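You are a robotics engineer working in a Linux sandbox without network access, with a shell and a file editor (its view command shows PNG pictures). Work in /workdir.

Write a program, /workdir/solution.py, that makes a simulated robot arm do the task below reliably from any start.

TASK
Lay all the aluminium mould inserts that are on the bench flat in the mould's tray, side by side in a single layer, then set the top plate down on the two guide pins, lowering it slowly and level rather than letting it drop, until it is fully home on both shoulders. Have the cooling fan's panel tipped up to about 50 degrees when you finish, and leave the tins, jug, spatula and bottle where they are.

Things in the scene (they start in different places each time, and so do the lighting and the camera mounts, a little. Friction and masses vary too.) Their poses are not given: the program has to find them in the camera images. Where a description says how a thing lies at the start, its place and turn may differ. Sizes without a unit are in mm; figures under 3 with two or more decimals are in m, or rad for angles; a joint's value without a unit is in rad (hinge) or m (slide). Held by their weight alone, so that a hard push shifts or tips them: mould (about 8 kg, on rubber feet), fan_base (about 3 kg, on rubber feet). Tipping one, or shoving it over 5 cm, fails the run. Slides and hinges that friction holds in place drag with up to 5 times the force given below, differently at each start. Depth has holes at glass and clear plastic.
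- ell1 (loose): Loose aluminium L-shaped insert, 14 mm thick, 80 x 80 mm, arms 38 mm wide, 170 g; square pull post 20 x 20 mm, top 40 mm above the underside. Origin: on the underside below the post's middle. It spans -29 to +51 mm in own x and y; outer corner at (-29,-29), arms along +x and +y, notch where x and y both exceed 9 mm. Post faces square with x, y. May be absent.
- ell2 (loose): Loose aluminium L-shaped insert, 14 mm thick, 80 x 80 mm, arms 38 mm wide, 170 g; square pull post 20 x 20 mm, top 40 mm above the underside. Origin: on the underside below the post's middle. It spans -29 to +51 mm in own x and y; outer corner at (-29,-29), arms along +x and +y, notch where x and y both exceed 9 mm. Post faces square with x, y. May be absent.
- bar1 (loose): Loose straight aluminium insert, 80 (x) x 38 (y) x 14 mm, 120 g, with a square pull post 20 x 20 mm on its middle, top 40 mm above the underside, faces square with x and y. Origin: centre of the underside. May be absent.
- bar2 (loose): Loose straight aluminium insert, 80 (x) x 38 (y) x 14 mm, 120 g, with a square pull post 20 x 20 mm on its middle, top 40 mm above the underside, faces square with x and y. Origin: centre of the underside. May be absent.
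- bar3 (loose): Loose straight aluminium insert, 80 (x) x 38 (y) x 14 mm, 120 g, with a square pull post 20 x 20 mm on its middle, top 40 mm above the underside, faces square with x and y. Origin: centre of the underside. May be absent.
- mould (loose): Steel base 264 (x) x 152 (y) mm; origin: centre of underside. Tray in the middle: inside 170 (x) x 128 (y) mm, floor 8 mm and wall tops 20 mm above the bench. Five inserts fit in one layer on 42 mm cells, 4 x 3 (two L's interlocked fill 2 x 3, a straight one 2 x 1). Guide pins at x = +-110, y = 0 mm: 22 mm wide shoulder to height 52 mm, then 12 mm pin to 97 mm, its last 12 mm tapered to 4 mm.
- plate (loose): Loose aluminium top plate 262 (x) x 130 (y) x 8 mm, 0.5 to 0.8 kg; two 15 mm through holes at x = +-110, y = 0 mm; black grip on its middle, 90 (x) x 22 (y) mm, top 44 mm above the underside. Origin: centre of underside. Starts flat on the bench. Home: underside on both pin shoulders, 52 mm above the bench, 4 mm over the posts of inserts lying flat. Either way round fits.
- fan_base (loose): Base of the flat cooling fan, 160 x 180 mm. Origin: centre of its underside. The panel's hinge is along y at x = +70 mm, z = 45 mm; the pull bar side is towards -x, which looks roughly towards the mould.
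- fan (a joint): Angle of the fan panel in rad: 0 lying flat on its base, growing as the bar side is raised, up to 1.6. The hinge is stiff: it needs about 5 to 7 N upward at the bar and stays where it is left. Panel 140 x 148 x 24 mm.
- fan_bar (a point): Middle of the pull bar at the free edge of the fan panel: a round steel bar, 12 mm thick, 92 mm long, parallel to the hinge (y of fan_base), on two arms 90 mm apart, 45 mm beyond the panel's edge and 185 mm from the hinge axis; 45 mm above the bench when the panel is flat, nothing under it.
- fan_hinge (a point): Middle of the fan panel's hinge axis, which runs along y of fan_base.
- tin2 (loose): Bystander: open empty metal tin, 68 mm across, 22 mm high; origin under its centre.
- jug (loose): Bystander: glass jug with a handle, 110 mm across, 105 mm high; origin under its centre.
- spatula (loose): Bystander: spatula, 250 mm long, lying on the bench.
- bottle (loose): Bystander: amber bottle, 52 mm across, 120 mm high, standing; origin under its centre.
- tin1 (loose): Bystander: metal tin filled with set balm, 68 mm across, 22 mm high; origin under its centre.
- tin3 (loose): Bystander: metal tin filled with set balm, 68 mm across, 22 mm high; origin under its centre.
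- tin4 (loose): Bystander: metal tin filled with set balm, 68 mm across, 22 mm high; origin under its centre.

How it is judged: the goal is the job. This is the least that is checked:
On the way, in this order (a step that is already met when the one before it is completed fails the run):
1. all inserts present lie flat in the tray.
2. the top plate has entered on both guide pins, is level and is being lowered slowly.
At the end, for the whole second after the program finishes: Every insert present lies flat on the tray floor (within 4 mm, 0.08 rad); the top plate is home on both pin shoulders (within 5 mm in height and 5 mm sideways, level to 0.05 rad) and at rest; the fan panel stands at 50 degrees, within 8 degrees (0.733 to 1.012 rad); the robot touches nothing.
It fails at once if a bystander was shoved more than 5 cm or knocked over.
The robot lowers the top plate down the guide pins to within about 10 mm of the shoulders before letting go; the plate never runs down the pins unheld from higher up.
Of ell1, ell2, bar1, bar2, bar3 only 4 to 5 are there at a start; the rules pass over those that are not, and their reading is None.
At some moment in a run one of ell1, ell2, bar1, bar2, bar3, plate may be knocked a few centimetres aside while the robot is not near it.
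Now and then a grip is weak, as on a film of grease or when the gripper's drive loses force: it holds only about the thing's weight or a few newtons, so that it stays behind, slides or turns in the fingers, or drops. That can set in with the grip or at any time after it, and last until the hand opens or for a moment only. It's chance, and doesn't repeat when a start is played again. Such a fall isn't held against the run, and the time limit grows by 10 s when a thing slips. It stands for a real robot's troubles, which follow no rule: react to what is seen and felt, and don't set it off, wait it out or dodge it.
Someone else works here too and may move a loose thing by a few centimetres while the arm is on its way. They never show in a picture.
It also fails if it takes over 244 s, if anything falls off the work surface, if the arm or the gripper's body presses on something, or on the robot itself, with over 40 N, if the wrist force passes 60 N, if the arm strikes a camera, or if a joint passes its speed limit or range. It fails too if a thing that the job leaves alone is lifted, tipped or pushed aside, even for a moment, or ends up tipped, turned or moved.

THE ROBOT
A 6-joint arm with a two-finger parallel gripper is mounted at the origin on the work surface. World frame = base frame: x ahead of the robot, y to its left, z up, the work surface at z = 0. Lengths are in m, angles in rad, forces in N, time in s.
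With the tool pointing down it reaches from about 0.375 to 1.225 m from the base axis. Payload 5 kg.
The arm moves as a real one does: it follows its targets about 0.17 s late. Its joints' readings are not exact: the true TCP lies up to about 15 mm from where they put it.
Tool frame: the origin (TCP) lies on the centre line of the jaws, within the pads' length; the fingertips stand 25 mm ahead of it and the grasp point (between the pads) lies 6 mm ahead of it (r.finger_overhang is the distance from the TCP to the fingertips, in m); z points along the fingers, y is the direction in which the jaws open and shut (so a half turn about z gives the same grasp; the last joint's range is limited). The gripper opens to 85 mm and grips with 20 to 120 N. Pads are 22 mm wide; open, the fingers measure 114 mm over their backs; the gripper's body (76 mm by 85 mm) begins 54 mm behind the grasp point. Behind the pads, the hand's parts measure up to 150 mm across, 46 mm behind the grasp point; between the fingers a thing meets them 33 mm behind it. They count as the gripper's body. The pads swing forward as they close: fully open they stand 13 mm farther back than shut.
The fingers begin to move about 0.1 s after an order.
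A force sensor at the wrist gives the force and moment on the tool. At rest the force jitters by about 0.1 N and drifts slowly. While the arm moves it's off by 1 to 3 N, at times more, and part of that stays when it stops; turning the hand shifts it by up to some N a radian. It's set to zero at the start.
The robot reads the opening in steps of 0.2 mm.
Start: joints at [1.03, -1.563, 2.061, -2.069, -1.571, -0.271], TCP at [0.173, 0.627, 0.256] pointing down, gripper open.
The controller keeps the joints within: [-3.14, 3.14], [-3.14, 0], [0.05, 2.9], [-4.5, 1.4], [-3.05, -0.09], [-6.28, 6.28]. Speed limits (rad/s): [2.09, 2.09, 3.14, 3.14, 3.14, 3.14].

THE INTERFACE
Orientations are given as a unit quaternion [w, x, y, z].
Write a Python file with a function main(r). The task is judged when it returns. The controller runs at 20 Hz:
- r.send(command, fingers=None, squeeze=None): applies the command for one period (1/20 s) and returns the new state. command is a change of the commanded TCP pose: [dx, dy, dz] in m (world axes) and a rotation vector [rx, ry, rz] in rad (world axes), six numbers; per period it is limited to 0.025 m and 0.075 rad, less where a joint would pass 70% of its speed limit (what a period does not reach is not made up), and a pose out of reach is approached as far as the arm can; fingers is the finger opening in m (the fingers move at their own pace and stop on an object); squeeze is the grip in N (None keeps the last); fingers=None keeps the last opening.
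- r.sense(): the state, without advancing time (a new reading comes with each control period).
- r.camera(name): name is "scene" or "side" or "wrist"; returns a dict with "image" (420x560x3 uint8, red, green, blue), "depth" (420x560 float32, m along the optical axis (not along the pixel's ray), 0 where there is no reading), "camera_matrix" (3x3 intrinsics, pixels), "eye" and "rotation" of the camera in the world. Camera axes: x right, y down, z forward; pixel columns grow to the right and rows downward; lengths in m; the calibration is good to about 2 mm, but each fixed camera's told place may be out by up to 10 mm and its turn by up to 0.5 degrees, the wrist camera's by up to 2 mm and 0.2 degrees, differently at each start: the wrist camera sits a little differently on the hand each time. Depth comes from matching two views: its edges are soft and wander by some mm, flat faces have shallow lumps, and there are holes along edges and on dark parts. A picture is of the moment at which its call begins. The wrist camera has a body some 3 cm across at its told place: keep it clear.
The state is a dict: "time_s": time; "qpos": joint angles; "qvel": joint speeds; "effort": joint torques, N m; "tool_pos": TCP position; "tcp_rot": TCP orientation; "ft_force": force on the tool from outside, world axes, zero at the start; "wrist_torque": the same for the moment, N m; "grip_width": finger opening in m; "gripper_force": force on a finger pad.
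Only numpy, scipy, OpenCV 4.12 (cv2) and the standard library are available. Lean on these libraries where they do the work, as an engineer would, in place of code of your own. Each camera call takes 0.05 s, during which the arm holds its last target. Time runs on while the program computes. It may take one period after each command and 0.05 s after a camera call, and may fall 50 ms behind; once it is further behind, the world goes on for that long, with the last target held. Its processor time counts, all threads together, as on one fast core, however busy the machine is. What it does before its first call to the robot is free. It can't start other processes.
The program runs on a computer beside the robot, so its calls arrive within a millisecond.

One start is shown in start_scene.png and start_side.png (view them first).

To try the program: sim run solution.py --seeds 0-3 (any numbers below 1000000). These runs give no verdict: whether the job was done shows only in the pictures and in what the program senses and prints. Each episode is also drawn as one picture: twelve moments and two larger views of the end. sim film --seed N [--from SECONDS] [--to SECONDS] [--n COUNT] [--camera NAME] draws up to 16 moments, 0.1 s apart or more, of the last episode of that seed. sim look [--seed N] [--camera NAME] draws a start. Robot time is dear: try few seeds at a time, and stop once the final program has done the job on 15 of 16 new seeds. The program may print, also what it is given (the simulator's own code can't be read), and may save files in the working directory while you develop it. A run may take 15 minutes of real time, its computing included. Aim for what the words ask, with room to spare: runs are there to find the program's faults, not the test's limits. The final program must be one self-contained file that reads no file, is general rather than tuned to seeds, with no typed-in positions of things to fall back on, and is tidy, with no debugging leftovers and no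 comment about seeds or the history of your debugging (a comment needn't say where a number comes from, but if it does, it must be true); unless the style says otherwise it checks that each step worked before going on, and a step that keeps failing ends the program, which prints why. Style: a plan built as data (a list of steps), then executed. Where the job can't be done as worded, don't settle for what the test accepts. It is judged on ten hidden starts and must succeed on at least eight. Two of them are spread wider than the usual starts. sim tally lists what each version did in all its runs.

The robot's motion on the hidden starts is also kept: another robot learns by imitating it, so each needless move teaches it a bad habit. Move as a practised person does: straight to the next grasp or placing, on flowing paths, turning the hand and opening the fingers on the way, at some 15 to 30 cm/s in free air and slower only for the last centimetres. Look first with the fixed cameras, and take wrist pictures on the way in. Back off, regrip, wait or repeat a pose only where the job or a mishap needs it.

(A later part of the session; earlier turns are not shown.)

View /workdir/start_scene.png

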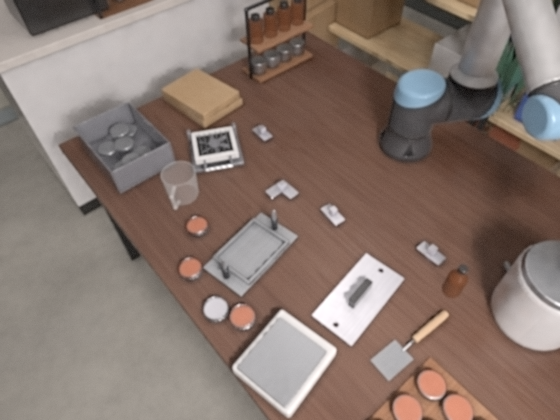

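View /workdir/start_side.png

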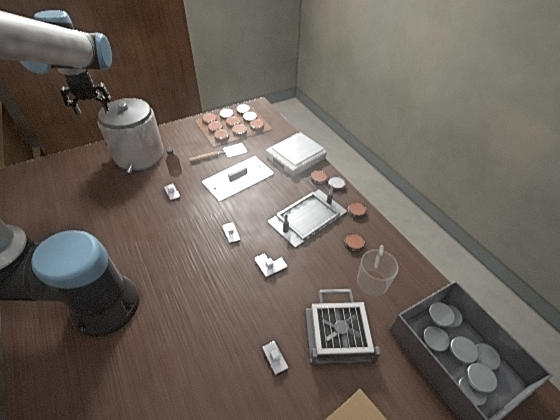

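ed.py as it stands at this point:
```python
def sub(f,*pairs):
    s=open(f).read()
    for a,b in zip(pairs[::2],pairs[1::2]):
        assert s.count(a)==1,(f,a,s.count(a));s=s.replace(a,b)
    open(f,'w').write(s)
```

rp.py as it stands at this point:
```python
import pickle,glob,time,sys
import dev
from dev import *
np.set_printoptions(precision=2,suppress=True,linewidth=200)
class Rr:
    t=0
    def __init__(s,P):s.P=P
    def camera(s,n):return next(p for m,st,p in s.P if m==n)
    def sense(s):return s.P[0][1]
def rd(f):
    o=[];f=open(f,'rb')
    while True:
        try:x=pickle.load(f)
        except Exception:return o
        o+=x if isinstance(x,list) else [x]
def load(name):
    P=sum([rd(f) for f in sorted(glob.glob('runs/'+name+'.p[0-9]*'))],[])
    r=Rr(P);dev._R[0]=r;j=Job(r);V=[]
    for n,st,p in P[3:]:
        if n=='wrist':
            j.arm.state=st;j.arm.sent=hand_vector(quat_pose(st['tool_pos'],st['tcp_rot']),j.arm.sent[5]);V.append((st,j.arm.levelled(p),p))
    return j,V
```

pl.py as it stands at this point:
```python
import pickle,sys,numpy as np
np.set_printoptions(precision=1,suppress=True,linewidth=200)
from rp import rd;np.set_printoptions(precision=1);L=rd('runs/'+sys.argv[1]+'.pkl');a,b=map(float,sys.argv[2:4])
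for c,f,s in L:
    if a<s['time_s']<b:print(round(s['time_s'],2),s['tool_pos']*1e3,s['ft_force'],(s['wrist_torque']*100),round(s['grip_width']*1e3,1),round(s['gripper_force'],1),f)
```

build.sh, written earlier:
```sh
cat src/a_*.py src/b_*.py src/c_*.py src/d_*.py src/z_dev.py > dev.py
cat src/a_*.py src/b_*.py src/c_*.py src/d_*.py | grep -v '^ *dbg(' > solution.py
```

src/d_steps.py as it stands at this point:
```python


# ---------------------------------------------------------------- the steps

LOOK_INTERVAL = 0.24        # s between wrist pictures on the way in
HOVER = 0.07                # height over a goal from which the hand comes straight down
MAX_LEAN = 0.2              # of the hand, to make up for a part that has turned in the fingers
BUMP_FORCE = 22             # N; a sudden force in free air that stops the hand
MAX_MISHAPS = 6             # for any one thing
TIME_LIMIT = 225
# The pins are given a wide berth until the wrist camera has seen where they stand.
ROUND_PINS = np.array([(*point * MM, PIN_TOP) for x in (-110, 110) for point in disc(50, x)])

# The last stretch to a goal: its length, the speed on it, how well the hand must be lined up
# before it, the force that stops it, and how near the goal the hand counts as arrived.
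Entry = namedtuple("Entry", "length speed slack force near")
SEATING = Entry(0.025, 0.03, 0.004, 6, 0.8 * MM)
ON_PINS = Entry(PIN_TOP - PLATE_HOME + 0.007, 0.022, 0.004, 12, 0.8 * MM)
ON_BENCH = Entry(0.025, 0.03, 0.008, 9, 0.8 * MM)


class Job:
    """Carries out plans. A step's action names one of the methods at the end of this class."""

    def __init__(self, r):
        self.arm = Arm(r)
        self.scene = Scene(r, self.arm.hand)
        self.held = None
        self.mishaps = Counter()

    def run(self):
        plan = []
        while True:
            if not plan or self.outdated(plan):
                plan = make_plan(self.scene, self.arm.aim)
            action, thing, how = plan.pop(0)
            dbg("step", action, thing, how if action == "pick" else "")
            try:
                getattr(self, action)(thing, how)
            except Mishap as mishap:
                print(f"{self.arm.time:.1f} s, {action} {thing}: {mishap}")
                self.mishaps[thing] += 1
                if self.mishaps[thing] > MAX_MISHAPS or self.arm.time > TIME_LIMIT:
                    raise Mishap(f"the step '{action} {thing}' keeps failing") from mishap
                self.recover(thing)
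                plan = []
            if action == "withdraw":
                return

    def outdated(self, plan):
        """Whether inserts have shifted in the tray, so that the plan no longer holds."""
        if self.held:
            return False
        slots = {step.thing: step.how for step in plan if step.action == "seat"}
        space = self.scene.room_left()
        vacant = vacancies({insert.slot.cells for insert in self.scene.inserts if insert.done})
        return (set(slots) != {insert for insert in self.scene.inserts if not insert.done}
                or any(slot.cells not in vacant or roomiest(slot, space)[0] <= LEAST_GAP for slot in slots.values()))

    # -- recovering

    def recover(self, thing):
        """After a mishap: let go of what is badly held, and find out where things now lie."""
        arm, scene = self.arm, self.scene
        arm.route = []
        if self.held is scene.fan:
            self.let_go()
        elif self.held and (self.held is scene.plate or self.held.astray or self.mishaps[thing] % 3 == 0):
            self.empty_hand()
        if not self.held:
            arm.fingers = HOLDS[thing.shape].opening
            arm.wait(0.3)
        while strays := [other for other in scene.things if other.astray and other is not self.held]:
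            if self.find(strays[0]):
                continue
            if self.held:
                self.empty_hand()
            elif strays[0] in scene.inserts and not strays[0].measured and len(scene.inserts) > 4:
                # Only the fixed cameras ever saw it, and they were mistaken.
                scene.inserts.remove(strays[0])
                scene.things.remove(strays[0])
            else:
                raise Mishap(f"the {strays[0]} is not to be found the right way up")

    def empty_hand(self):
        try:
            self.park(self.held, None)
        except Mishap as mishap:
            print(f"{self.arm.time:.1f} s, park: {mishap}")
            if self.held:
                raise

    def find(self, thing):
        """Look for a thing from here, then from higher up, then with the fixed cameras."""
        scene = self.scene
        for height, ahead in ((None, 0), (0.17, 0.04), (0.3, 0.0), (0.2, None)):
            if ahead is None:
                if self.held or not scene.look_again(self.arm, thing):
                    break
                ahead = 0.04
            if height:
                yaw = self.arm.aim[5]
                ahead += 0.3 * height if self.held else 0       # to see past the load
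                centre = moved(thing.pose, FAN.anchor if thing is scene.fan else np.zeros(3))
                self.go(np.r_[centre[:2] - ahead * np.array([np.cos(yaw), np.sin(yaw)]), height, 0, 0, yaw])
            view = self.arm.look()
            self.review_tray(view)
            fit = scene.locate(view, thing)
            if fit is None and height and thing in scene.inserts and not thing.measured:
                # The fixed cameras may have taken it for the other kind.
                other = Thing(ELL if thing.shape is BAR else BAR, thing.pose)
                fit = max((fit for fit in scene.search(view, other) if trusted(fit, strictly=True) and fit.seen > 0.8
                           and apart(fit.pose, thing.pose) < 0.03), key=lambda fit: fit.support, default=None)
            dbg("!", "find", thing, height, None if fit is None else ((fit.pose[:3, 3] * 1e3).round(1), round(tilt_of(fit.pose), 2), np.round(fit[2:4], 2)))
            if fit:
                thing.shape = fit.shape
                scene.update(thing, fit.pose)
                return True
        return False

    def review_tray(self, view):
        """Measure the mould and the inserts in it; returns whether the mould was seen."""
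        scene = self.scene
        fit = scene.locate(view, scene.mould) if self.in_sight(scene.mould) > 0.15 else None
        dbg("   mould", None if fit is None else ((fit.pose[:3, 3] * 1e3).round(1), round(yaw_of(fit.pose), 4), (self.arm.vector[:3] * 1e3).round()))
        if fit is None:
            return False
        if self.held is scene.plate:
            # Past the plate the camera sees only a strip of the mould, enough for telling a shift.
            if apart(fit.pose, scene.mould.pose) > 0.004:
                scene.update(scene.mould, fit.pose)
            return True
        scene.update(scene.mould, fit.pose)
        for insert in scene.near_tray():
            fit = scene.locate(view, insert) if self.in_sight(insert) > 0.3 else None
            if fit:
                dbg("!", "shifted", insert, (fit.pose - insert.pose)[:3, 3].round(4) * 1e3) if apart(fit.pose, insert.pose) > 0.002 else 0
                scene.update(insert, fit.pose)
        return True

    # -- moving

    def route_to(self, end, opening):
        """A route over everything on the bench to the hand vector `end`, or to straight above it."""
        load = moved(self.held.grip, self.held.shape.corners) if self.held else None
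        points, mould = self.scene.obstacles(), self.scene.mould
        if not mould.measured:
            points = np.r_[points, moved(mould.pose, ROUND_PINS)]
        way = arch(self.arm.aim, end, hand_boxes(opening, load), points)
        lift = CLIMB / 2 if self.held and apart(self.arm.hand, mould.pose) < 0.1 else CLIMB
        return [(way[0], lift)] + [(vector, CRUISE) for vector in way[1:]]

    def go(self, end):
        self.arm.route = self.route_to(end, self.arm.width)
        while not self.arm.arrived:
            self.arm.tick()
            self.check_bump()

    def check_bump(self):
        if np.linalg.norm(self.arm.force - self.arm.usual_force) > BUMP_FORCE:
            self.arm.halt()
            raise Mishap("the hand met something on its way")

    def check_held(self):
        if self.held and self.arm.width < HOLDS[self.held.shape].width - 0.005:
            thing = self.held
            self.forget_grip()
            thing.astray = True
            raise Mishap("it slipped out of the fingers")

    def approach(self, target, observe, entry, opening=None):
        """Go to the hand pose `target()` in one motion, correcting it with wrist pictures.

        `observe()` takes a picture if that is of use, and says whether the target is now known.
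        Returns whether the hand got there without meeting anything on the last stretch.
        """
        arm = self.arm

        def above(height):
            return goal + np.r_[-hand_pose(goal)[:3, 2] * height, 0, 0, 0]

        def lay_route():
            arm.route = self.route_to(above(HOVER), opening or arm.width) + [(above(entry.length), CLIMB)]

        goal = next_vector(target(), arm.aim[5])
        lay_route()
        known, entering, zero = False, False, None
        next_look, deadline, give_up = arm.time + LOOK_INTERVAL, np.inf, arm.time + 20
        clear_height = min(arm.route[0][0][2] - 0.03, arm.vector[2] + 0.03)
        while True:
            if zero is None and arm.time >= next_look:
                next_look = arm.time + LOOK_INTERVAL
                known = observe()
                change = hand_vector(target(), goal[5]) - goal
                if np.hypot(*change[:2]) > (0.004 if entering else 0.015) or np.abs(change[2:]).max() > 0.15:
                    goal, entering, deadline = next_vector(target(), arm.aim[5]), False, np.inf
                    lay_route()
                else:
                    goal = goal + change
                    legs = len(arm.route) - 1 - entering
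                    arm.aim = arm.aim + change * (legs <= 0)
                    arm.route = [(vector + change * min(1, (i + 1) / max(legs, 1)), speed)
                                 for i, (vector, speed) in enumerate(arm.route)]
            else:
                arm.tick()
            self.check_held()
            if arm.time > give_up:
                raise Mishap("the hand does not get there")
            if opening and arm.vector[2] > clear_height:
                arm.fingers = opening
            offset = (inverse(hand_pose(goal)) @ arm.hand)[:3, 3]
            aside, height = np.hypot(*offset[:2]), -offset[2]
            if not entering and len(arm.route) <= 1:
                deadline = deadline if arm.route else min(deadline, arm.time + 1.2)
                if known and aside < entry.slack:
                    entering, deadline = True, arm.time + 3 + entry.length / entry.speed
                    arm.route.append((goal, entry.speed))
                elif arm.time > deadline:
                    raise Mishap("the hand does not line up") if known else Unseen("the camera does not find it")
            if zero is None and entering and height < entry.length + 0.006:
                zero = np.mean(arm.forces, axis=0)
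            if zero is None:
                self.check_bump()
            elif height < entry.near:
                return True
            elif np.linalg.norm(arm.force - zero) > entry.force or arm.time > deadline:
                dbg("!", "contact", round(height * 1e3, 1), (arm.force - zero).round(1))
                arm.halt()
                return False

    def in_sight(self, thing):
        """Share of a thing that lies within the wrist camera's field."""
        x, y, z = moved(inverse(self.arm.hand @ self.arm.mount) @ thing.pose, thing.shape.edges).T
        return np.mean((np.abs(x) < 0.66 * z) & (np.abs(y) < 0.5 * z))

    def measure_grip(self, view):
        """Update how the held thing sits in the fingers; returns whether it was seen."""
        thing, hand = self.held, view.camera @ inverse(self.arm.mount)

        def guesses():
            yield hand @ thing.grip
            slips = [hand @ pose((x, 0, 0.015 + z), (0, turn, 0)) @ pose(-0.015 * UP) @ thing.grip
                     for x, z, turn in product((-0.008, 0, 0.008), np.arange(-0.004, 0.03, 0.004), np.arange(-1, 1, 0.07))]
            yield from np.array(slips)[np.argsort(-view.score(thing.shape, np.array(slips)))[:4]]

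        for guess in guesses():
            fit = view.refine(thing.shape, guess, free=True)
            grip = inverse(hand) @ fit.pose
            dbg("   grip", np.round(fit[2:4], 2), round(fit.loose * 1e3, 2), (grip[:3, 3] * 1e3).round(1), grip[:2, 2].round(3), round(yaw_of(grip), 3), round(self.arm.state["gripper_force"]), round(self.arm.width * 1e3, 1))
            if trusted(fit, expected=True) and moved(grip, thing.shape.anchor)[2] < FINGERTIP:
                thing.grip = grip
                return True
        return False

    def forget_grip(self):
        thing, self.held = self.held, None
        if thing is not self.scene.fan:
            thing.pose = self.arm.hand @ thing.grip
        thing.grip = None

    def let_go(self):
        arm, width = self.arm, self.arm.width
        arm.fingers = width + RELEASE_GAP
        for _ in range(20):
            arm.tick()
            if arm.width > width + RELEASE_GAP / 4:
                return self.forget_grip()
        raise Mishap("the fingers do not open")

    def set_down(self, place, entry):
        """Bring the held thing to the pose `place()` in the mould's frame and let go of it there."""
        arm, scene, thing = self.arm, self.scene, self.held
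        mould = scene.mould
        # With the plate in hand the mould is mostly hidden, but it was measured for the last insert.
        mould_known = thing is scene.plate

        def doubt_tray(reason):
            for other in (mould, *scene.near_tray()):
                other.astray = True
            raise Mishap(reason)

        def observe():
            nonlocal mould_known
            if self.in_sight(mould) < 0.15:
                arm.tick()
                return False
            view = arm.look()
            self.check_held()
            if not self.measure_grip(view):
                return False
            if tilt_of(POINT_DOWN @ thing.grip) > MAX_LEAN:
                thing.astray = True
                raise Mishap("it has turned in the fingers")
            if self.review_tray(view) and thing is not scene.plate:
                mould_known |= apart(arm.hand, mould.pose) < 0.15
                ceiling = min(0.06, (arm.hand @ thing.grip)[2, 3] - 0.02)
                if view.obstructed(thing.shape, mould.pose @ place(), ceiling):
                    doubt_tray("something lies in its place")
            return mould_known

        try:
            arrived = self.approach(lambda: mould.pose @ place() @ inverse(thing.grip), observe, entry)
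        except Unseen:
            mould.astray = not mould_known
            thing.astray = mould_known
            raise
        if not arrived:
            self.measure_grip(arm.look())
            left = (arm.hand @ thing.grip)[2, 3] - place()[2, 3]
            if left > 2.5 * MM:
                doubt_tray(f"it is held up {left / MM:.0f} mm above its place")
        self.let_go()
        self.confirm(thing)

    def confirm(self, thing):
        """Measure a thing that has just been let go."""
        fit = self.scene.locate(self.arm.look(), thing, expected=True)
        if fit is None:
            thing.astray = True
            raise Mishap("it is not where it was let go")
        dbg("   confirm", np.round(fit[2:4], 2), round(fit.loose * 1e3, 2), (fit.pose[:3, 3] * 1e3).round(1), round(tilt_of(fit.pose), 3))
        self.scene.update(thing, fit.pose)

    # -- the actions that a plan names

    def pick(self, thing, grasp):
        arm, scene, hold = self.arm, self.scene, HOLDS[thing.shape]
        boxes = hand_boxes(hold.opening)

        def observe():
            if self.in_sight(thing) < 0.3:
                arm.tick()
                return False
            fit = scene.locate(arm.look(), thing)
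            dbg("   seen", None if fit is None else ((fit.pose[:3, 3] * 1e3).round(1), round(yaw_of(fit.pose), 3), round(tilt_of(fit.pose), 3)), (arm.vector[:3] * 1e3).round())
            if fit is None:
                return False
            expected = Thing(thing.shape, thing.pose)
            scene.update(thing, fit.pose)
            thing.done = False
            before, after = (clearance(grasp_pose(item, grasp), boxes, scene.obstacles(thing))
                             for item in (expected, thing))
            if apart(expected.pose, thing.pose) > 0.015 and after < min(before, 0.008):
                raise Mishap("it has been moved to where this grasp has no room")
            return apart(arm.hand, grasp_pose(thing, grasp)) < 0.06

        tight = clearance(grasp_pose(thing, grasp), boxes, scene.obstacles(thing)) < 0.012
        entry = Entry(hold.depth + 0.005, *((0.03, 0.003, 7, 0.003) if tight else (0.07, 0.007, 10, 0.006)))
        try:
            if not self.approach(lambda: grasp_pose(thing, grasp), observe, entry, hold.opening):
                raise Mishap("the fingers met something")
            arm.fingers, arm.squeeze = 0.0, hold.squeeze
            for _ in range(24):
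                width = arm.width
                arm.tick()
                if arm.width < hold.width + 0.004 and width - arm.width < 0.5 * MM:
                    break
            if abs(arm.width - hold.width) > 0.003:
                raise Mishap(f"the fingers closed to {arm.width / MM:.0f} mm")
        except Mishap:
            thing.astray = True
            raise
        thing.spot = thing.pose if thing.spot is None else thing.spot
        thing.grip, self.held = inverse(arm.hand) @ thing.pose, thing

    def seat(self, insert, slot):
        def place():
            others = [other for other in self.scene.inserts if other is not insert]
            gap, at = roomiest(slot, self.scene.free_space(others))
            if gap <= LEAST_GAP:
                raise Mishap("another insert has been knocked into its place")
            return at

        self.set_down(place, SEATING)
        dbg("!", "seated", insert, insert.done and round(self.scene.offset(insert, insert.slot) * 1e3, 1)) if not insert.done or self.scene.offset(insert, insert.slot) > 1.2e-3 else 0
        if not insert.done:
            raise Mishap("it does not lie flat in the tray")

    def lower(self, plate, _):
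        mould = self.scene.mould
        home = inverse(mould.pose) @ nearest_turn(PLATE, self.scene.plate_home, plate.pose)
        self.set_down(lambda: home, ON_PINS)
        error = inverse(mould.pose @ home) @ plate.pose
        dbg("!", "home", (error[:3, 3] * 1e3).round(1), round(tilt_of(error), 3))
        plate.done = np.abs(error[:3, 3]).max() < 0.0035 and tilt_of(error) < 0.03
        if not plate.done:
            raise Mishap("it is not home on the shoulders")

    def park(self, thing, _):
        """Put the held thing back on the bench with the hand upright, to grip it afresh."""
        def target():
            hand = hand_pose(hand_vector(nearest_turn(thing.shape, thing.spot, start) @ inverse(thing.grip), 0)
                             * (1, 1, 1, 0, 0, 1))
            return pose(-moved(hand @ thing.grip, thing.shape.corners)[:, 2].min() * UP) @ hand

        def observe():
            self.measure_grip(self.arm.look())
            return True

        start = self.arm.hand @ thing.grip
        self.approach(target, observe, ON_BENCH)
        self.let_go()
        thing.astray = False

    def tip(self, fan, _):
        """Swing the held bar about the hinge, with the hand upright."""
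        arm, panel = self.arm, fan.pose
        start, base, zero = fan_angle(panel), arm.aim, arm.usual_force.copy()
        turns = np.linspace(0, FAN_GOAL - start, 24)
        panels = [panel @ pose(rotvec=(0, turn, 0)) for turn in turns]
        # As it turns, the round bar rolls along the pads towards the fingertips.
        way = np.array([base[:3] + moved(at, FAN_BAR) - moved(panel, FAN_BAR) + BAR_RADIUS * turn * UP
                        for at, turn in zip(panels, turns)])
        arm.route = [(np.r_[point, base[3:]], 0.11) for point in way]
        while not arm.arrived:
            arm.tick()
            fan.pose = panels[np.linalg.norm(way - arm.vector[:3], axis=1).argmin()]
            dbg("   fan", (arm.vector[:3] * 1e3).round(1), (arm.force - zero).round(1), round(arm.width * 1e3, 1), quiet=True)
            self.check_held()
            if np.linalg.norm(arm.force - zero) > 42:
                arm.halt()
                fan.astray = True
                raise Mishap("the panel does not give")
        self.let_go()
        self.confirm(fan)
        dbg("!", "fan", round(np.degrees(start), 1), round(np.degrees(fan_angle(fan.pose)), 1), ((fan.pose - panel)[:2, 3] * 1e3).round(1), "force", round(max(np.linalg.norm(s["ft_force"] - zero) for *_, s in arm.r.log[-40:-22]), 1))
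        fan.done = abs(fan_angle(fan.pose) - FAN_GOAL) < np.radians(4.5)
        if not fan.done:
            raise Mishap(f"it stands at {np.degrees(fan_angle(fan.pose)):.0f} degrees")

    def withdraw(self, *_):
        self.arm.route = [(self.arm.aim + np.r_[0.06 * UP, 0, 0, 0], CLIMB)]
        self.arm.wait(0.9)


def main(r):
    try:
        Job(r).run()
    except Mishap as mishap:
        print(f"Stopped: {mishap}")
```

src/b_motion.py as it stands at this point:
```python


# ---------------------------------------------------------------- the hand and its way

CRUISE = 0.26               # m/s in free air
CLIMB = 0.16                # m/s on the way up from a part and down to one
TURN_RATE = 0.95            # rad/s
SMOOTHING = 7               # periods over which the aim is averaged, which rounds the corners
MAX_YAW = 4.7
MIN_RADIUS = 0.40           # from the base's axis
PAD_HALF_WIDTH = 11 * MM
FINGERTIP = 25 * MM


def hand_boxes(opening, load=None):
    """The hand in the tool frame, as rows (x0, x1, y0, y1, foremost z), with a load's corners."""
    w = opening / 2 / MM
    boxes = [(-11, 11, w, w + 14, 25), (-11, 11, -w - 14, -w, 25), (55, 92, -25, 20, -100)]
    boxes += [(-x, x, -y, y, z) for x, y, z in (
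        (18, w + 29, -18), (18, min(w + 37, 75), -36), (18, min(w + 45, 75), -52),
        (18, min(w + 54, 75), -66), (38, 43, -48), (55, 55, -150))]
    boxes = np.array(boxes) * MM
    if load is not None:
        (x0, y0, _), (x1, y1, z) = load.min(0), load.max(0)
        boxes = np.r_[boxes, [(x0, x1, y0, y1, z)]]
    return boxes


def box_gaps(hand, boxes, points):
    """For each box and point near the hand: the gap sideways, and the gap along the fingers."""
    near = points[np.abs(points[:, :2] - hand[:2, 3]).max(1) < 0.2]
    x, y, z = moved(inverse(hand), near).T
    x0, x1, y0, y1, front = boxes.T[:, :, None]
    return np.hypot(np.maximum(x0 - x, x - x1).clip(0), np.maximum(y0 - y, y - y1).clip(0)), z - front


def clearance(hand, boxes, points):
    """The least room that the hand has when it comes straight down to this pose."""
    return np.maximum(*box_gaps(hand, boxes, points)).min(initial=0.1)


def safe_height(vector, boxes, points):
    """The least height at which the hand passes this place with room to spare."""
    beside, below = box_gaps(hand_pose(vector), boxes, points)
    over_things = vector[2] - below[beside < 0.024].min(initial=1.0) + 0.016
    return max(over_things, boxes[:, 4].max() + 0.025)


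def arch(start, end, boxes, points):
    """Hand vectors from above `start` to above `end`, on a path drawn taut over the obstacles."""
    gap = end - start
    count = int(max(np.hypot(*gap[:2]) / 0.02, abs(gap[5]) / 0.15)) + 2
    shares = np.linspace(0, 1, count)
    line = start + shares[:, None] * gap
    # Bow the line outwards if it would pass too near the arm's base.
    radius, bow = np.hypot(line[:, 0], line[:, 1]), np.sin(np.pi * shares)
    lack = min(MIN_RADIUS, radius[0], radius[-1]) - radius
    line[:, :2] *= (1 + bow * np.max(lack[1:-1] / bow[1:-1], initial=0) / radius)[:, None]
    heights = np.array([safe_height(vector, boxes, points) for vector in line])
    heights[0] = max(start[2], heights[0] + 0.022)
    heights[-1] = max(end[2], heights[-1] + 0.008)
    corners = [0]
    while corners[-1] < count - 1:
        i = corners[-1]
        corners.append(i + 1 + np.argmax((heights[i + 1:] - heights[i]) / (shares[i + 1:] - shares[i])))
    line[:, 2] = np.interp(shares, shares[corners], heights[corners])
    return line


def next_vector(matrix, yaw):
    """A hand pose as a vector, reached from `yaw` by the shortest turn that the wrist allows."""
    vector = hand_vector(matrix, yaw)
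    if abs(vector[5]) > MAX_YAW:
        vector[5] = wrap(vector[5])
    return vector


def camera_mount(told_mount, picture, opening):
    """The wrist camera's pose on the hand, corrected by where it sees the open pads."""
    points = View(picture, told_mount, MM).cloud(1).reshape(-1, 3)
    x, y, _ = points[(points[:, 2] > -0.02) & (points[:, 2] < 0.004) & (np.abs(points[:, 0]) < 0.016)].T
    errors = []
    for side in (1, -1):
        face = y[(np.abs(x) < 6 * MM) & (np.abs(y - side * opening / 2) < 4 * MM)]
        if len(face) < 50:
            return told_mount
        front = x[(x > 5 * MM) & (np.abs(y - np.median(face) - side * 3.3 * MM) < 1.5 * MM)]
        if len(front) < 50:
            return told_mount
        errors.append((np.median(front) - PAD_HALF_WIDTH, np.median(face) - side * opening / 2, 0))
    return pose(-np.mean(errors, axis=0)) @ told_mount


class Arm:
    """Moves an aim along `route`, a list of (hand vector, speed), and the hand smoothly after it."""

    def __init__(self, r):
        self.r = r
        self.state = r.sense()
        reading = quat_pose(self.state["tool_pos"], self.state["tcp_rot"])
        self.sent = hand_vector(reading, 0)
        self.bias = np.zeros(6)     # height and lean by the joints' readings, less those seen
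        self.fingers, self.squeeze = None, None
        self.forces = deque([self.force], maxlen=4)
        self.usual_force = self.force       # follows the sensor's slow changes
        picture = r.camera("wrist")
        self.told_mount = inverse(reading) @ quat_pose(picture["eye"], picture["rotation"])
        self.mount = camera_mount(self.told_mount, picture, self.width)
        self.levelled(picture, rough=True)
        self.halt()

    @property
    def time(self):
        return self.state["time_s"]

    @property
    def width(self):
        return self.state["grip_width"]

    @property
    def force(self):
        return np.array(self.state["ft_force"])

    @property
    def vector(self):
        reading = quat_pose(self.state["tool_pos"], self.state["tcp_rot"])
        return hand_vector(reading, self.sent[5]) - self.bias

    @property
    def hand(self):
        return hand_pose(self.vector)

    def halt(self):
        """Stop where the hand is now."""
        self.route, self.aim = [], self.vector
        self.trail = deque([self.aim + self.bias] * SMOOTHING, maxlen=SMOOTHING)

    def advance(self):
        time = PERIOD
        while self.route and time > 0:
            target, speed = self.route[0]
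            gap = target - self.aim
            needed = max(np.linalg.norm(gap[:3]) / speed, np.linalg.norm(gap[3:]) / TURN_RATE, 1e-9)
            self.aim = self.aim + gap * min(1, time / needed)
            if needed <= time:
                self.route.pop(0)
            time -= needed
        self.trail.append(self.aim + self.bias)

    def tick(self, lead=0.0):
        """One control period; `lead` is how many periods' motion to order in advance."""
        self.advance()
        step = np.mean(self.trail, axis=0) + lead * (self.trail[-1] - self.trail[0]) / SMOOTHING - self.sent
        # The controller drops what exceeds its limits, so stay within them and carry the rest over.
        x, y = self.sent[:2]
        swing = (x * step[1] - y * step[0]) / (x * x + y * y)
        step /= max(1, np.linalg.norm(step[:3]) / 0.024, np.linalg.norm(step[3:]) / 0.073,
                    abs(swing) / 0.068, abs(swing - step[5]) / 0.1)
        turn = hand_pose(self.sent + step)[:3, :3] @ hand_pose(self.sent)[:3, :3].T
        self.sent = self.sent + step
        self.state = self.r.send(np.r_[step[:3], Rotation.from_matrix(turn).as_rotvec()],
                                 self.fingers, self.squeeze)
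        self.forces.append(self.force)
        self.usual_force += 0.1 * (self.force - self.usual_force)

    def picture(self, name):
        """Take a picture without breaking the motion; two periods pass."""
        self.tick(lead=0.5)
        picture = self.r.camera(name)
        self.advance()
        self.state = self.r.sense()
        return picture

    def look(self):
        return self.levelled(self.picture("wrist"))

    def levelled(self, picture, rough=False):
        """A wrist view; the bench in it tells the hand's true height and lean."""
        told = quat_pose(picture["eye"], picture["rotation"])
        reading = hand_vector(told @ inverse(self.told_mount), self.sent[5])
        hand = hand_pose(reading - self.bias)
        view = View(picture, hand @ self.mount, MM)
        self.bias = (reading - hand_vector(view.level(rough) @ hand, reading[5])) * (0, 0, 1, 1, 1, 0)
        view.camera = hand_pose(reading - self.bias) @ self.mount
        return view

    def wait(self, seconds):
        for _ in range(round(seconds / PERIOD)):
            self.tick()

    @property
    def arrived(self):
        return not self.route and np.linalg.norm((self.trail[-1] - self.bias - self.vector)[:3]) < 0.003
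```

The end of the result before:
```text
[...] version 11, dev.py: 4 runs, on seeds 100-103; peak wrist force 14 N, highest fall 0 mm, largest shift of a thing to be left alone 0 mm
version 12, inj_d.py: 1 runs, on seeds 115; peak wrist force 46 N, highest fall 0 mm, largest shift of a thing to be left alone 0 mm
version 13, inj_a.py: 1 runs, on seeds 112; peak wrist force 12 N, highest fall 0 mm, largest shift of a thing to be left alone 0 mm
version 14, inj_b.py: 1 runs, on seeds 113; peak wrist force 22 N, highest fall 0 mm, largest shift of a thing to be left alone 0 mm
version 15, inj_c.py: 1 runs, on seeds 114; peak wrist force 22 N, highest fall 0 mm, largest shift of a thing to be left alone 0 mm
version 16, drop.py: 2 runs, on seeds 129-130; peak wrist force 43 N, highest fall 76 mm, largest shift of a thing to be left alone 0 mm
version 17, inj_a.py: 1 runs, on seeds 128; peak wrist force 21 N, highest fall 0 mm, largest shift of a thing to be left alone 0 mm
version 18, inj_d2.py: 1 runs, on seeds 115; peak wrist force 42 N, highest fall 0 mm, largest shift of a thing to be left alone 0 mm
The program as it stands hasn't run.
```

```bash
cd /workdir && python - <<'E'
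from ed import sub
sub('src/d_steps.py','''        arm.route = []
        if self.held is scene.fan:''','''        arm.route = []
        if arm.aim[2] < arm.vector[2]:
            arm.halt()
        if self.held is scene.fan:''','''        self.arm.route = self.route_to(end, self.arm.width)
        while not self.arm.arrived:
            self.arm.tick()
            self.check_bump()

    def check_bump(self):
        if np.linalg.norm(self.arm.force - self.arm.usual_force) > BUMP_FORCE:
            self.arm.halt()
            raise Mishap("the hand met something on its way")
''','''        """Move to the hand vector `end`, or as far as nothing is met."""
        arm, deadline = self.arm, self.arm.time + 12
        arm.route = self.route_to(end, arm.width)
        while not arm.arrived and arm.time < deadline:
            arm.tick()
            if arm.bumped:
                return arm.halt()
''','''                self.check_bump()
''','''                if arm.bumped:
                    arm.halt()
                    raise Mishap("the hand met something on its way")
''','''BUMP_FORCE = 22             # N; a sudden force in free air that stops the hand
''','')
sub('src/b_motion.py','''FINGERTIP = 25 * MM
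''','''FINGERTIP = 25 * MM
BUMP_FORCE = 22             # N; a sudden force in free air that stops the hand
''','''    @property
    def arrived(self):''','''    @property
    def bumped(self):
        return np.linalg.norm(self.force - self.usual_force) > BUMP_FORCE

    @property
    def arrived(self):''')
E
sh build.sh
(cat dev.py; echo "KINDS=('straight insert','L insert');RANGE=(0.003,0.05)"; cat src/y_drop.py) > drop.py
sim run drop.py --seeds 129-131
```

```text
seed 129: ran (45.48 s, 1.63 s of it while the program computed)
  peaks (forces smoothed over 0.04 s; joint_speed as a share of its limit): {'wrist_N': 14.98, 'joint_speed': 0.33}
  printed:
    runs/24695_30866
    6.31 ! INJECT drop L insert [652.  41. 155.] 0.031
    6.8 s, seat L insert: it slipped out of the fingers
    7.21 ! shifted L insert [ -8.    3.  -43.2]
    7.21 ! find L insert None (([655.8,  27.7,   8.3]), (0.0), ([1.  , 0.67]))
    12.85 ! INJECT drop straight insert [584. -46.  91.] 0.003
    13.3 s, seat straight insert: it slipped out of the fingers
    13.70 ! find straight insert None None
    14.93 ! shifted straight insert [  8.9  -2.6 -14.8]
    14.93 ! find straight insert 0.17 (([595.4, -47.3,   8.2]), (0.01), ([1.  , 0.85]))
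    24.81 ! INJECT drop L insert [653. -31. 162.] 0.031
    25.3 s, seat L insert: it slipped out of the fingers
    25.66 ! shifted L insert [  1.7  -1.5 -75.9]
    25.66 ! find L insert None (([683.7, -42.3,   8.1]), (0.0), ([1.  , 0.68]))
    29.44 ! INJECT drop straight insert [561.  -8. 157.] 0.047
    29.9 s, seat straight insert: it slipped out of the fingers
    30.34 ! shifted straight insert [  3.2   2.7 -48.7]
    30.34 ! find straight insert None (([572.9,  21.5,   8.1]), (0.01), ([1. , 0.7]))
    38.43 ! home [-0.6  0.1 -0.1] 0.0
    43.28 ! fan 9.7 49.9 [1.4 0.1] force 13.7
    end 44.2
seed 130: ran (61.33 s, 2.63 s of it while the program computed)
  peaks (forces smoothed over 0.04 s; joint_speed as a share of its limit): {'wrist_N': 57.04, 'joint_speed': 0.47}; upsets: ['ell1 was moved 34 mm at 2.4 s', 'ell2 knocked at 40.7 s']
  printed:
    runs/24695_30864
    6.46 ! INJECT drop L insert [492.  30. 154.] 0.048
    6.9 s, seat L insert: it slipped out of the fingers
    7.31 ! shifted L insert [ 14.    1.2 -64.6]
    7.31 ! find L insert None (([493.4,  -7.2,   8.2]), (0.0), ([1.  , 0.76]))
    15.70 ! INJECT drop straight insert [526.  22. 113.] 0.044
    16.1 s, seat straight insert: it slipped out of the fingers
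    16.55 ! find straight insert None None
    17.82 ! shifted straight insert [ -0.1  -2.2 -30.8]
    17.82 ! find straight insert 0.17 (([551.1,  -4.5,   8.1]), (0.0), ([1., 1.]))
    20.9 s, seat straight insert: it slipped out of the fingers
    21.34 ! find straight insert None (([522.4, 116.2,  -0. ]), (0.0), ([1.  , 0.93]))
    24.87 ! INJECT drop straight insert [546. -82. 102.] 0.016
    25.3 s, seat straight insert: it slipped out of the fingers
    25.72 ! shifted straight insert [  2.   15.8 -21.2]
    25.72 ! find straight insert None (([548.4, -69.9,   8.1]), (0.01), ([1.  , 0.72]))
    30.38 ! INJECT drop L insert [453. -72. 136.] 0.003
    30.9 s, seat L insert: it slipped out of the fingers
    31.28 ! find L insert None None
    32.58 ! shifted L insert [ -1.6  -2.8 -24. ]
    32.58 ! find L insert 0.17 (([451.6, -73.4,   8.2]), (0.0), ([1.  , 0.61]))
    44.20 ! INJECT drop straight insert [ 533. -112.  114.] 0.041
    44.7 s, seat straight insert: it slipped out of the fingers
    45.10 ! find straight insert None None
    46.38 ! shifted straight insert [  3.4  -3.1 -27.3]
    46.38 ! find straight insert 0.17 (([549.2, -88.4,   8.2]), (0.0), ([1.  , 0.76]))
    54.48 ! home [-0.4  0.1  0.1] 0.0
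    59.13 ! fan 8.5 50.1 [1.  1.1] force 13.6
    end 60.0
seed 131: ran (62.94 s, 3.09 s of it while the program computed)
  peaks (forces smoothed over 0.04 s; joint_speed as a share of its limit): {'wrist_N': 11.46, 'joint_speed': 0.5}; upsets: ['ell2 knocked at 51.8 s']
  printed:
    runs/24695_30865
    6.37 ! INJECT drop straight insert [578.  21. 142.] 0.042
    6.8 s, seat straight insert: it slipped out of the fingers
    7.22 ! shifted straight insert [  8.7  13.8 -32.7]
    7.22 ! find straight insert None (([606.1,  10. ,   8.2]), (0.0), ([1.  , 0.89]))
    15.55 ! INJECT drop straight insert [536. -67. 112.] 0.038
    16.0 s, seat straight insert: it slipped out of the fingers
    16.40 ! shifted straight insert [ 1.   3.1 -0. ]
    16.40 ! shifted straight insert [  3.9   7.3 -24. ]
    16.40 ! find straight insert None (([551.7, -29.4,   8.2]), (0.0), ([1.  , 0.72]))
    19.7 s, seat straight insert: it slipped out of the fingers
    20.12 ! find straight insert None (([552.2, -29.6,   8.3]), (0.01), ([1.  , 0.72]))
    35.42 ! INJECT drop straight insert [603. -24. 132.] 0.045
    35.9 s, seat straight insert: it slipped out of the fingers
    36.27 ! shifted straight insert [  2.2   0.4 -33. ]
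    36.27 ! find straight insert None (([632.7, -51.9,   8.1]), (0.01), ([1.  , 0.63]))
    41.81 ! INJECT drop L insert [539.   5. 152.] 0.018
    42.3 s, seat L insert: it slipped out of the fingers
    42.66 ! shifted L insert [ -4.3  -5.2 -36. ]
    42.66 ! shifted straight insert [-0.4 -3.  -0. ]
    42.66 ! find L insert None (([543.3,  10.1,   8.2]), (0.0), ([1.  , 0.58]))
    46.63 ! INJECT drop L insert [615.  -2. 161.] 0.045
    47.1 s, seat L insert: it slipped out of the fingers
    47.53 ! shifted L insert [ -0.1  -6.1 -54.7]
    47.53 ! find L insert None (([651.7, -10.1,   8.2]), (0.01), ([1.  , 0.56]))
    55.84 ! home [ 0.  -0.1  0.3] 0.0
    60.74 ! fan 9.2 50.0 [1.2 0.9] force 11.7
    end 61.6
seed 129 drawn, picture: /workdir/pics/film_89_129.png
seed 130 drawn, picture: /workdir/pics/film_89_130.png
seed 131 drawn, picture: /workdir/pics/film_89_131.png
3 run
```

```bash
cd /workdir && cat > t13.py <<'E'
from rp import *
import sys
L=rd('runs/'+sys.argv[1]+'.pkl')
F=np.array([np.linalg.norm(s['ft_force']) for *_,s in L]);T=np.array([s['time_s'] for *_,s in L])
print([(round(t,2),round(f)) for t,f in zip(T,F) if f>17])
E
python t13.py 24695_30864; python pl.py 24695_30864 24.7 26.0;  python pl.py 24695_30864 30.2 31.6
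```

```text
[(np.float64(25.32), 27), (np.float64(25.37), 44), (np.float64(25.42), 37), (np.float64(30.92), 76), (np.float64(30.98), 31), (np.float64(49.33), 49), (np.float64(49.38), 23), (np.float64(49.43), 21), (np.float64(49.48), 19), (np.float64(57.93), 17), (np.float64(58.28), 18), (np.float64(58.38), 18), (np.float64(58.43), 17)]
24.77 [545.5 -75.5 104.3] [ 0.9 -0.5 -1.1] [-14.4   3.1  -2.1] 19.4 28.4 0.0
24.82 [546.  -79.4 100.6] [ 0.7 -0.4  0.6] [-13.    1.   -1.8] 19.4 28.4 0.0
24.87 [546.3 -82.1  95.6] [ 0.4 -0.8 -0.7] [-11.4   1.   -3.3] 19.4 28.4 0.0
24.92 [546.4 -83.8  90.1] [ 0.7 -0.  -1.6] [-7.   2.8 -2.1] 19.4 28.4 0.025402
25.02 [546.3 -85.2  79.9] [0.5 0.9 0.2] [-1.8  3.6 -2. ] 24.7 0.0 0.025402
25.07 [546.3 -85.4  76.2] [-0.3 -0.3  0.1] [-2.  2. -2.] 25.5 0.0 0.025402
25.12 [546.3 -85.5  73. ] [ 0.2 -0.1 -0.2] [-1.1  2.5 -3.3] 25.5 0.0 0.025402
25.17 [546.2 -85.5  70.5] [ 0.7 -0.1  0. ] [ 0.6  2.6 -2.1] 25.5 0.0 0.0
25.22 [546.2 -85.5  68.4] [0.6 0.8 0.5] [ 0.3  2.7 -3.1] 25.5 0.0 0.0
25.27 [546.1 -85.5  66.7] [1.9 1.1 1.4] [ -1.8 -33.8  -3.4] 19.4 0.7 0.0
25.32 [546.4 -85.7  65.4] [-5.   2.5 26.3] [ 81.4 162.1   3.7] 14.4 27.3 0.0
25.37 [547.1 -86.   64.6] [-8.1  3.5 43.4] [136.  251.    9.2] 14.4 32.8 0.038
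25.42 [547.6 -86.3  64.7] [-6.6  3.1 35.9] [117.9 204.7   7.3] 14.4 33.9 0.038
25.47 [547.3 -86.2  64.9] [0.7 0.1 0.2] [-2.7 -3.8 -1.3] 20.5 0.0 0.038
25.52 [546.6 -85.8  64.7] [ 0.1  0.4 -0. ] [ 0.9  7.2 -1.6] 27.8 0.0 0.038
25.57 [546.4 -85.7  64.9] [ 0.5  0.3 -0.1] [-0.1  3.6 -2.8] 35.2 0.0 0.038
25.62 [546.4 -85.7  65.1] [0.7 0.6 0.2] [-0.4  2.1 -1.9] 37.9 0.0 0.038
25.67 [546.4 -85.7  65.2] [0.4 0.8 0. ] [-0.8  2.2 -2.2] 37.9 0.0 0.038
30.23 [452.8 -75.9 147.1] [-3.2  0.4  0.4] [ 7.9 -8.5  8.6] 19.4 28.6 0.0
30.27 [452.9 -73.9 143. ] [-3.   1.   0.3] [ 8.8 -8.5 10. ] 19.4 28.6 0.0
30.32 [452.8 -72.5 137.3] [-2.9  0.7  0.9] [ 8.2 -7.3 10.5] 19.4 28.6 0.0
30.43 [452.8 -71.1 123.4] [-3.9  0.8 -1. ] [ 6.  -2.3 10.2] 19.4 28.6 0.025402
30.48 [453.  -70.9 116.6] [-3.7 -0.1 -1.1] [  0.8 -10.   10.5] 19.4 28.6 0.025402
30.52 [453.1 -70.9 109.1] [-2.8  0.2  0.6] [ 2.1 -9.1 10.2] 24.6 0.0 0.025402
30.57 [453.2 -70.8 101.3] [-2.7  1.2 -0.3] [ 2.6 -8.3  8.8] 25.5 0.0 0.025402
30.68 [453.2 -70.7  87.1] [-3.7  0.5 -1.1] [ 1.9 -7.2  9.5] 25.5 0.0 0.0
30.73 [453.3 -70.7  81.7] [-2.9 -0.3  0.2] [  3.1 -10.1   8.9] 25.5 0.0 0.0
30.77 [453.3 -70.7  76.7] [-3.   0.3  0.7] [ 0.8 -9.1  9.1] 19.4 0.0 0.0
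30.82 [453.3 -70.6  72.5] [-3.  -0.6 -0.4] [ 1.8 -9.3  8.9] 12.1 0.0 0.0
30.93 [454.2 -71.2  67.4] [-18.    7.8  73.2] [235.2 387.4  11.6] 1.2 37.0 0.038
30.98 [455.1 -71.7  67.8] [-1.7  7.5 29.7] [114.1 -57.3   9.1] 0.5 15.4 0.038
31.02 [454.9 -71.5  68.2] [-1.4  1.1 14.6] [ 29.3 -73.    9.4] 6.2 7.1 0.038
31.07 [454.3 -71.1  68.4] [-2.6  2.5  4.9] [ 76.2 -32.8  10.5] 13.9 2.4 0.038
31.12 [453.6 -70.8  68.5] [-4.1  0.3 -0.1] [ 4.1 -5.1  9.5] 21.4 0.0 0.038
31.18 [453.4 -70.7  68.6] [-3.2  0.5  0. ] [ 2.1 -6.8  9.4] 28.8 0.0 0.038
31.23 [453.3 -70.6  68.8] [-3.3  0.4  0.2] [ 1.8 -9.6  9.4] 36.3 0.0 0.038
31.48 [453.2 -70.6  69. ] [-3.1  0.6  0.2] [ 1.1 -9.5  9.4] 37.9 0.0 0.038
31.53 [453.2 -70.6  69.2] [-3.3  0.7 -0.3] [ 1.7 -8.6  8.7] 37.9 0.0 0.038
31.58 [453.2 -70.6  69.9] [-3.5  0.4 -0.7] [ 1.2 -9.4  9. ] 37.9 0.0 0.038
```

```bash
cd /workdir && python pl.py 24695_30864 48.7 49.8; awk '$1>46 && $1<51' runs/24695_30864.log | cut -c1-150; for a in "24695_30864 20.2 21.0" "24695_30865 19.0 19.8" "24057_17539 23.4 24.2" "24232_11954 17.8 18.6"; do echo $a; python pl.py $a; done
```

```text
48.73 [360.9 247.4  58.4] [-1.4  4.8  0.3] [-10.1  -1.9  -8.3] 42.0 0.0 0.042
48.78 [360.8 247.4  55.2] [-0.7  5.1  0.3] [-11.4  -2.1  -8. ] 42.0 0.0 0.042
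48.83 [360.8 247.4  51.8] [0.  5.  0.3] [-11.6  -2.3  -6.9] 42.0 0.0 0.042
48.88 [360.7 247.4  48.5] [-0.5  5.   0.6] [-12.   -1.4  -8. ] 42.0 0.0 0.042
48.93 [360.7 247.3  45.3] [-0.6  5.1 -0.2] [-11.5  -1.5  -8.5] 42.0 0.0 0.042
48.98 [360.6 247.3  42.3] [-0.4  4.7 -0.2] [-11.   -2.1  -8.5] 42.0 0.0 0.042
49.03 [360.6 247.3  39.8] [-0.4  4.5  0.2] [-11.6  -1.8  -8. ] 42.0 0.0 0.042
49.08 [360.5 247.3  37.6] [-0.3  4.6  0.4] [-10.8  -1.8  -8. ] 42.0 0.0 0.042
49.13 [360.5 247.3  35.9] [-1.3  4.6  0.3] [-10.9  -1.3  -7.8] 42.0 0.0 0.0
49.18 [360.5 247.3  34.7] [-1.1  5.1 -0.1] [-12.1  -0.6  -6.6] 42.0 0.0 0.0
49.23 [360.5 247.3  33.9] [-0.8  4.9  0.2] [-11.5  -1.6  -7.6] 36.1 0.0 0.0
49.28 [360.5 247.3  33.4] [-0.7  5.1  0.3] [-11.2  -1.7  -6.1] 28.7 0.0 0.0
49.33 [360.5 247.3  33.1] [-14.9   3.4  46.3] [-51.2 353.4 -20.1] 21.5 37.2 0.0
49.38 [360.9 247.4  33.3] [-7.7  3.6 21. ] [-37.1 201.1  -8.2] 21.0 71.3 0.0
49.43 [361.  247.4  33.3] [-6.2  3.8 19.7] [-34.7 168.9  -8.1] 21.0 71.2 0.0
49.48 [361.  247.4  33.3] [-5.8  3.7 18.2] [-30.3 160.8  -9.2] 21.0 71.2 0.0
49.53 [360.9 247.4  33.4] [ 0.8  5.  -2. ] [  0.7 -14.8  -9.1] 21.0 68.5 0.0
49.58 [360.4 247.3  33.7] [-0.5  4.8 -5.6] [-12.6   3.8  -6.6] 21.0 68.5 0.0
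49.63 [360.2 247.2  34.9] [-0.2  4.3 -5.7] [-11.6  -0.2  -6.5] 21.0 68.5 0.0
49.68 [360.1 247.2  37.2] [-0.1  5.1 -6.6] [-10.8  -1.6  -7.8] 21.0 68.5 0.0
49.73 [360.1 247.2  40.5] [-0.3  5.7 -6.1] [-10.9  -2.8  -6.5] 21.0 68.5 0.0
49.78 [360.1 247.1  44.9] [-0.4  4.7 -5.8] [-5.4 -1.7 -7.2] 21.0 68.5 0.0
46.38    mould (([507.4, -41.9,   0.2]), (-0.0588), ([548., -46., 170.]))
46.38 ! shifted straight insert [  3.4  -3.1 -27.3]
46.38 ! find straight insert 0.17 (([549.2, -88.4,   8.2]), (0.0), ([1.  , 0.76]))
46.38 step pick plate Grasp(quarter=2, shift=0.0)
47.73    seen (([361. , 248.4,   0. ]), (0.394), (0.002)) [427. 148. 129.]
47.98    seen (([361.3, 247.8,  -0. ]), (0.396), (0.001)) [393. 201. 118.]
48.23    seen (([360.8, 247.4,  -0. ]), (0.392), (0.001)) [368. 239.  99.]
48.48    seen (([360.5, 247.3,  -0.1]), (0.394), (0.0)) [362. 247.  77.]
49.43 step lower plate 
50.53    grip [0.85 0.38] 0.49 [-0.4 -0.2 38.3] [0.001 0.   ] 3.141 69 21.0
50.53    mould None
50.78    grip [0.86 0.35] 0.49 [-0.4 -0.1 38.4] [0.    0.001] 3.141 69 21.0
50.78    mould None
24695_30864 20.2 21.0
20.24 [521.6 117.4  37.7] [-2.  -0.5  0.3] [ 6.  -5.3  5.7] 37.9 0.0 0.0
20.29 [521.6 117.4  37.1] [-2.1 -0.3  0.2] [ 5.1 -6.4  7.1] 32.0 0.0 0.0
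20.34 [521.6 117.4  36.7] [-2.3 -0.3  0.1] [ 4.6 -5.6  7.7] 24.7 0.0 0.0
20.39 [521.8 117.4  36.5] [ 0.7 -1.   2.6] [  0.1 -52.5   6.7] 19.4 28.4 0.0
20.44 [521.9 117.4  36.5] [-3.9 -0.2  8.5] [12.  58.6  6.5] 19.4 29.6 0.0
20.49 [522.  117.4  36.5] [-4.4 -0.2  9.4] [16.4 66.9  7.4] 19.4 29.7 0.0
20.54 [521.9 117.4  36.6] [-1.7 -0.4 -1. ] [ 4.9 -9.6  6.5] 19.4 28.4 0.0
20.59 [521.6 117.4  37.1] [-2.3 -0.5 -1.7] [ 4.8 -5.1  6.5] 19.4 28.4 0.0
20.64 [521.5 117.4  38.4] [-1.6  0.4 -1.6] [ 4.2 -4.7  5.9] 19.8 12.2 0.0
20.69 [521.5 117.4  40.7] [-1.8 -0.5 -1.3] [ 4.8 -5.6  6.8] 19.8 7.0 0.0
20.74 [521.5 117.4  44.1] [-2.1 -0.4 -0.6] [ 0.6 -7.5  5.8] 19.8 6.1 0.0
20.79 [521.5 117.3  48.4] [-2.3 -0.  -2. ] [10.5 -4.2  6. ] 19.8 5.2 0.0
20.84 [521.6 117.   53.8] [-3.4  0.4 -0.5] [16.3 -1.5  6.2] 19.8 4.1 0.0
20.89 [521.8 116.1  59.8] [-3.   0.8 -0.3] [19.4 -0.9  6.4] 19.6 2.5 0.0
20.94 [522.2 114.3  65.9] [-3.1 -0.1  0.6] [14.  -2.7  6.7] 11.7 0.0 0.0
20.99 [522.6 111.3  71.9] [-1.8  0.3  0.3] [12.2 -3.5  6.2] 3.7 0.0 0.038
24695_30865 19.0 19.8
19.02 [551.9 -29.7  43.7] [ 2.7 -0.6  1.3] [ -6.5 -36.2  -0.1] 19.4 30.1 0.0
19.07 [552.  -29.7  43.7] [-0.7  0.6  5. ] [11.9 27.4  0.2] 19.4 30.9 0.0
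19.12 [552.1 -29.7  43.7] [-0.9  0.4  5.3] [12.8 30.  -0.6] 19.4 30.9 0.0
19.18 [552.1 -29.7  43.8] [ 0.6 -0.1  0.1] [-0.  -9.8 -0.3] 19.4 30.2 0.0
19.23 [551.8 -29.6  44. ] [ 0.1  0.  -1.3] [2.3 2.4 0. ] 19.4 30.1 0.0
19.27 [551.8 -29.6  44.6] [ 0.2  0.2 -1.4] [ 2.8  0.3 -0.4] 19.6 21.2 0.0
19.32 [551.7 -29.6  45.7] [-0.2  0.4 -1.1] [ 5.2 10.  -0.1] 19.8 8.2 0.0
19.38 [551.7 -29.6  47.4] [ 0.7  0.6 -1.2] [ 2.1 -4.8  0.2] 19.9 6.9 0.0
19.48 [551.8 -29.6  52.5] [ 0.3  0.2 -0.8] [ 3.5 -1.5 -0.4] 19.8 5.8 0.0
19.52 [551.8 -29.6  55.4] [-0.3 -0.  -1.1] [ 1.8 -2.9 -0.8] 19.8 5.3 0.0
19.57 [551.8 -29.6  58.9] [-0.   0.1 -0.6] [ 2.4 -2.8 -0.6] 19.8 4.6 0.0
19.62 [551.8 -29.6  62.7] [-0.1  0.9 -0.6] [ 1.1 -4.2 -0.5] 19.8 4.6 0.0
19.73 [552.  -29.7  70.8] [-0.3 -0.9  0.5] [ 2.7 -3.   0.5] 12.5 0.0 0.0
19.77 [551.9 -29.7  74.5] [ 0.1 -0.1 -0.9] [2.6 0.  0.7] 4.5 0.0 0.038
24057_17539 23.4 24.2
23.42 [ 327.  -298.2   37.6] [-2.1  1.6  0. ] [ 6.1  2.1 -1.1] 37.9 0.0 0.0
23.47 [ 327.  -298.2   36.9] [-1.8  1.5 -0.2] [ 4.6  2.1 -0.3] 32.0 0.0 0.0
23.52 [ 327.  -298.2   36.5] [-1.9  1.9 -0. ] [ 4.8  2.7 -1.3] 24.7 0.0 0.0
23.57 [ 327.1 -298.3   36.4] [-0.3 -0.2  3.2] [-20.2 -21.3   0.3] 19.4 28.5 0.0
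23.62 [ 327.2 -298.5   36.4] [-3.4  4.5 11.4] [93.  41.8 -0.9] 19.4 29.9 0.0
23.67 [ 327.2 -298.6   36.4] [-3.4  4.8 11.9] [102.   42.8  -1.4] 19.4 30.0 0.0
23.72 [ 327.2 -298.5   36.5] [-1.8  1.6 -0.9] [-0.7 -1.2 -0.3] 19.4 28.3 0.0
23.77 [ 327.  -298.2   37. ] [-2.   2.2 -2.1] [ 5.8  3.2 -1.1] 19.4 28.3 0.0
23.82 [ 327.  -298.1   38.3] [-2.4  1.6 -1.4] [ 6.1  1.6 -1.1] 19.8 12.4 0.0
23.87 [ 327.  -298.1   40.6] [-2.3  1.1 -0.7] [ 1.6  1.4 -0.7] 19.9 3.2 0.0
23.92 [ 327.  -298.1   44. ] [-2.6  1.6 -0.6] [-0.9  2.7 -0.7] 19.9 2.5 0.0
23.97 [ 327.1 -298.1   48.3] [-1.9  1.5 -0.2] [-2.3  4.3 -0.9] 19.9 2.2 0.0
24.02 [ 327.4 -298.    53.7] [-2.9 -0.1 -0.3] [-6.2 10.1 -1.3] 19.9 1.7 0.0
24.07 [ 328.6 -297.5   59.5] [-3.2  1.  -0.8] [-9.  11.9  0.1] 19.9 0.9 0.0
24.12 [ 330.7 -296.4   65.4] [-3.1  2.  -0.2] [-1.5 13.4 -0.3] 14.1 0.0 0.0
24.17 [ 334.2 -294.5   71.1] [-3.2  0.8  0.4] [-0.5 12.8 -1.1] 5.9 0.0 0.038
24232_11954 17.8 18.6
17.84 [286.7 316.9  37.9] [0.5 0.5 0.3] [ 2.1 -1.5 -0.8] 37.9 0.0 0.0
17.89 [286.7 316.9  37.2] [ 0.4  0.4 -0.1] [ 3.6 -1.4  1.2] 32.0 0.0 0.0
17.94 [286.7 316.9  36.8] [0.4 0.1 0.2] [ 2.8 -0.4  1.1] 24.7 0.0 0.0
17.99 [286.8 317.   36.7] [2.2 2.  3.5] [ 27.8 -29.9   0.4] 19.4 28.1 0.0
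18.04 [287.  317.1  36.7] [-1.6 -0.4 10.9] [-25.1  70.9  -1.1] 19.4 29.4 0.0
18.09 [287.  317.1  36.7] [-1.8 -0.8 11.1] [-24.8  78.4  -0.8] 19.4 29.5 0.0
18.14 [286.9 317.   36.8] [ 1.   0.4 -0.8] [ 6.4 -3.7 -0.7] 19.4 27.9 0.0
18.19 [286.7 316.9  37.3] [ 0.3  0.4 -1.6] [ 3.   0.7 -0.3] 19.4 27.9 0.0
18.24 [286.6 316.8  38.6] [ 0.7 -0.1 -1.8] [ 4.4  0.3 -0.2] 19.8 13.9 0.0
18.29 [286.5 316.8  40.9] [ 0.5 -0.5 -1.1] [ 3.8 -0.7  1.5] 19.8 10.8 0.0
18.34 [286.5 316.8  44.2] [ 0.4 -0.3 -1.8] [3.2 0.3 0.2] 19.8 8.9 0.0
18.39 [286.7 316.8  48.6] [ 0.7  0.2 -1.7] [5.2 6.1 0.5] 19.8 7.4 0.0
18.44 [287.  316.6  53.9] [-1.1  0.6 -1.5] [ 7.3 11.7  0. ] 19.8 5.9 0.0
18.49 [288.1 315.9  59.6] [-0.4  0.  -1.5] [10.3 13.8  0.7] 19.4 6.4 0.0
18.54 [290.2 314.5  65.4] [-0.6  0.8  0.9] [11.   9.4  1.5] 12.5 0.0 0.0
18.59 [293.5 312.3  70.7] [-0.3  0.3  1.4] [ 9.7 10.4 -0.3] 4.3 0.0 0.038
```

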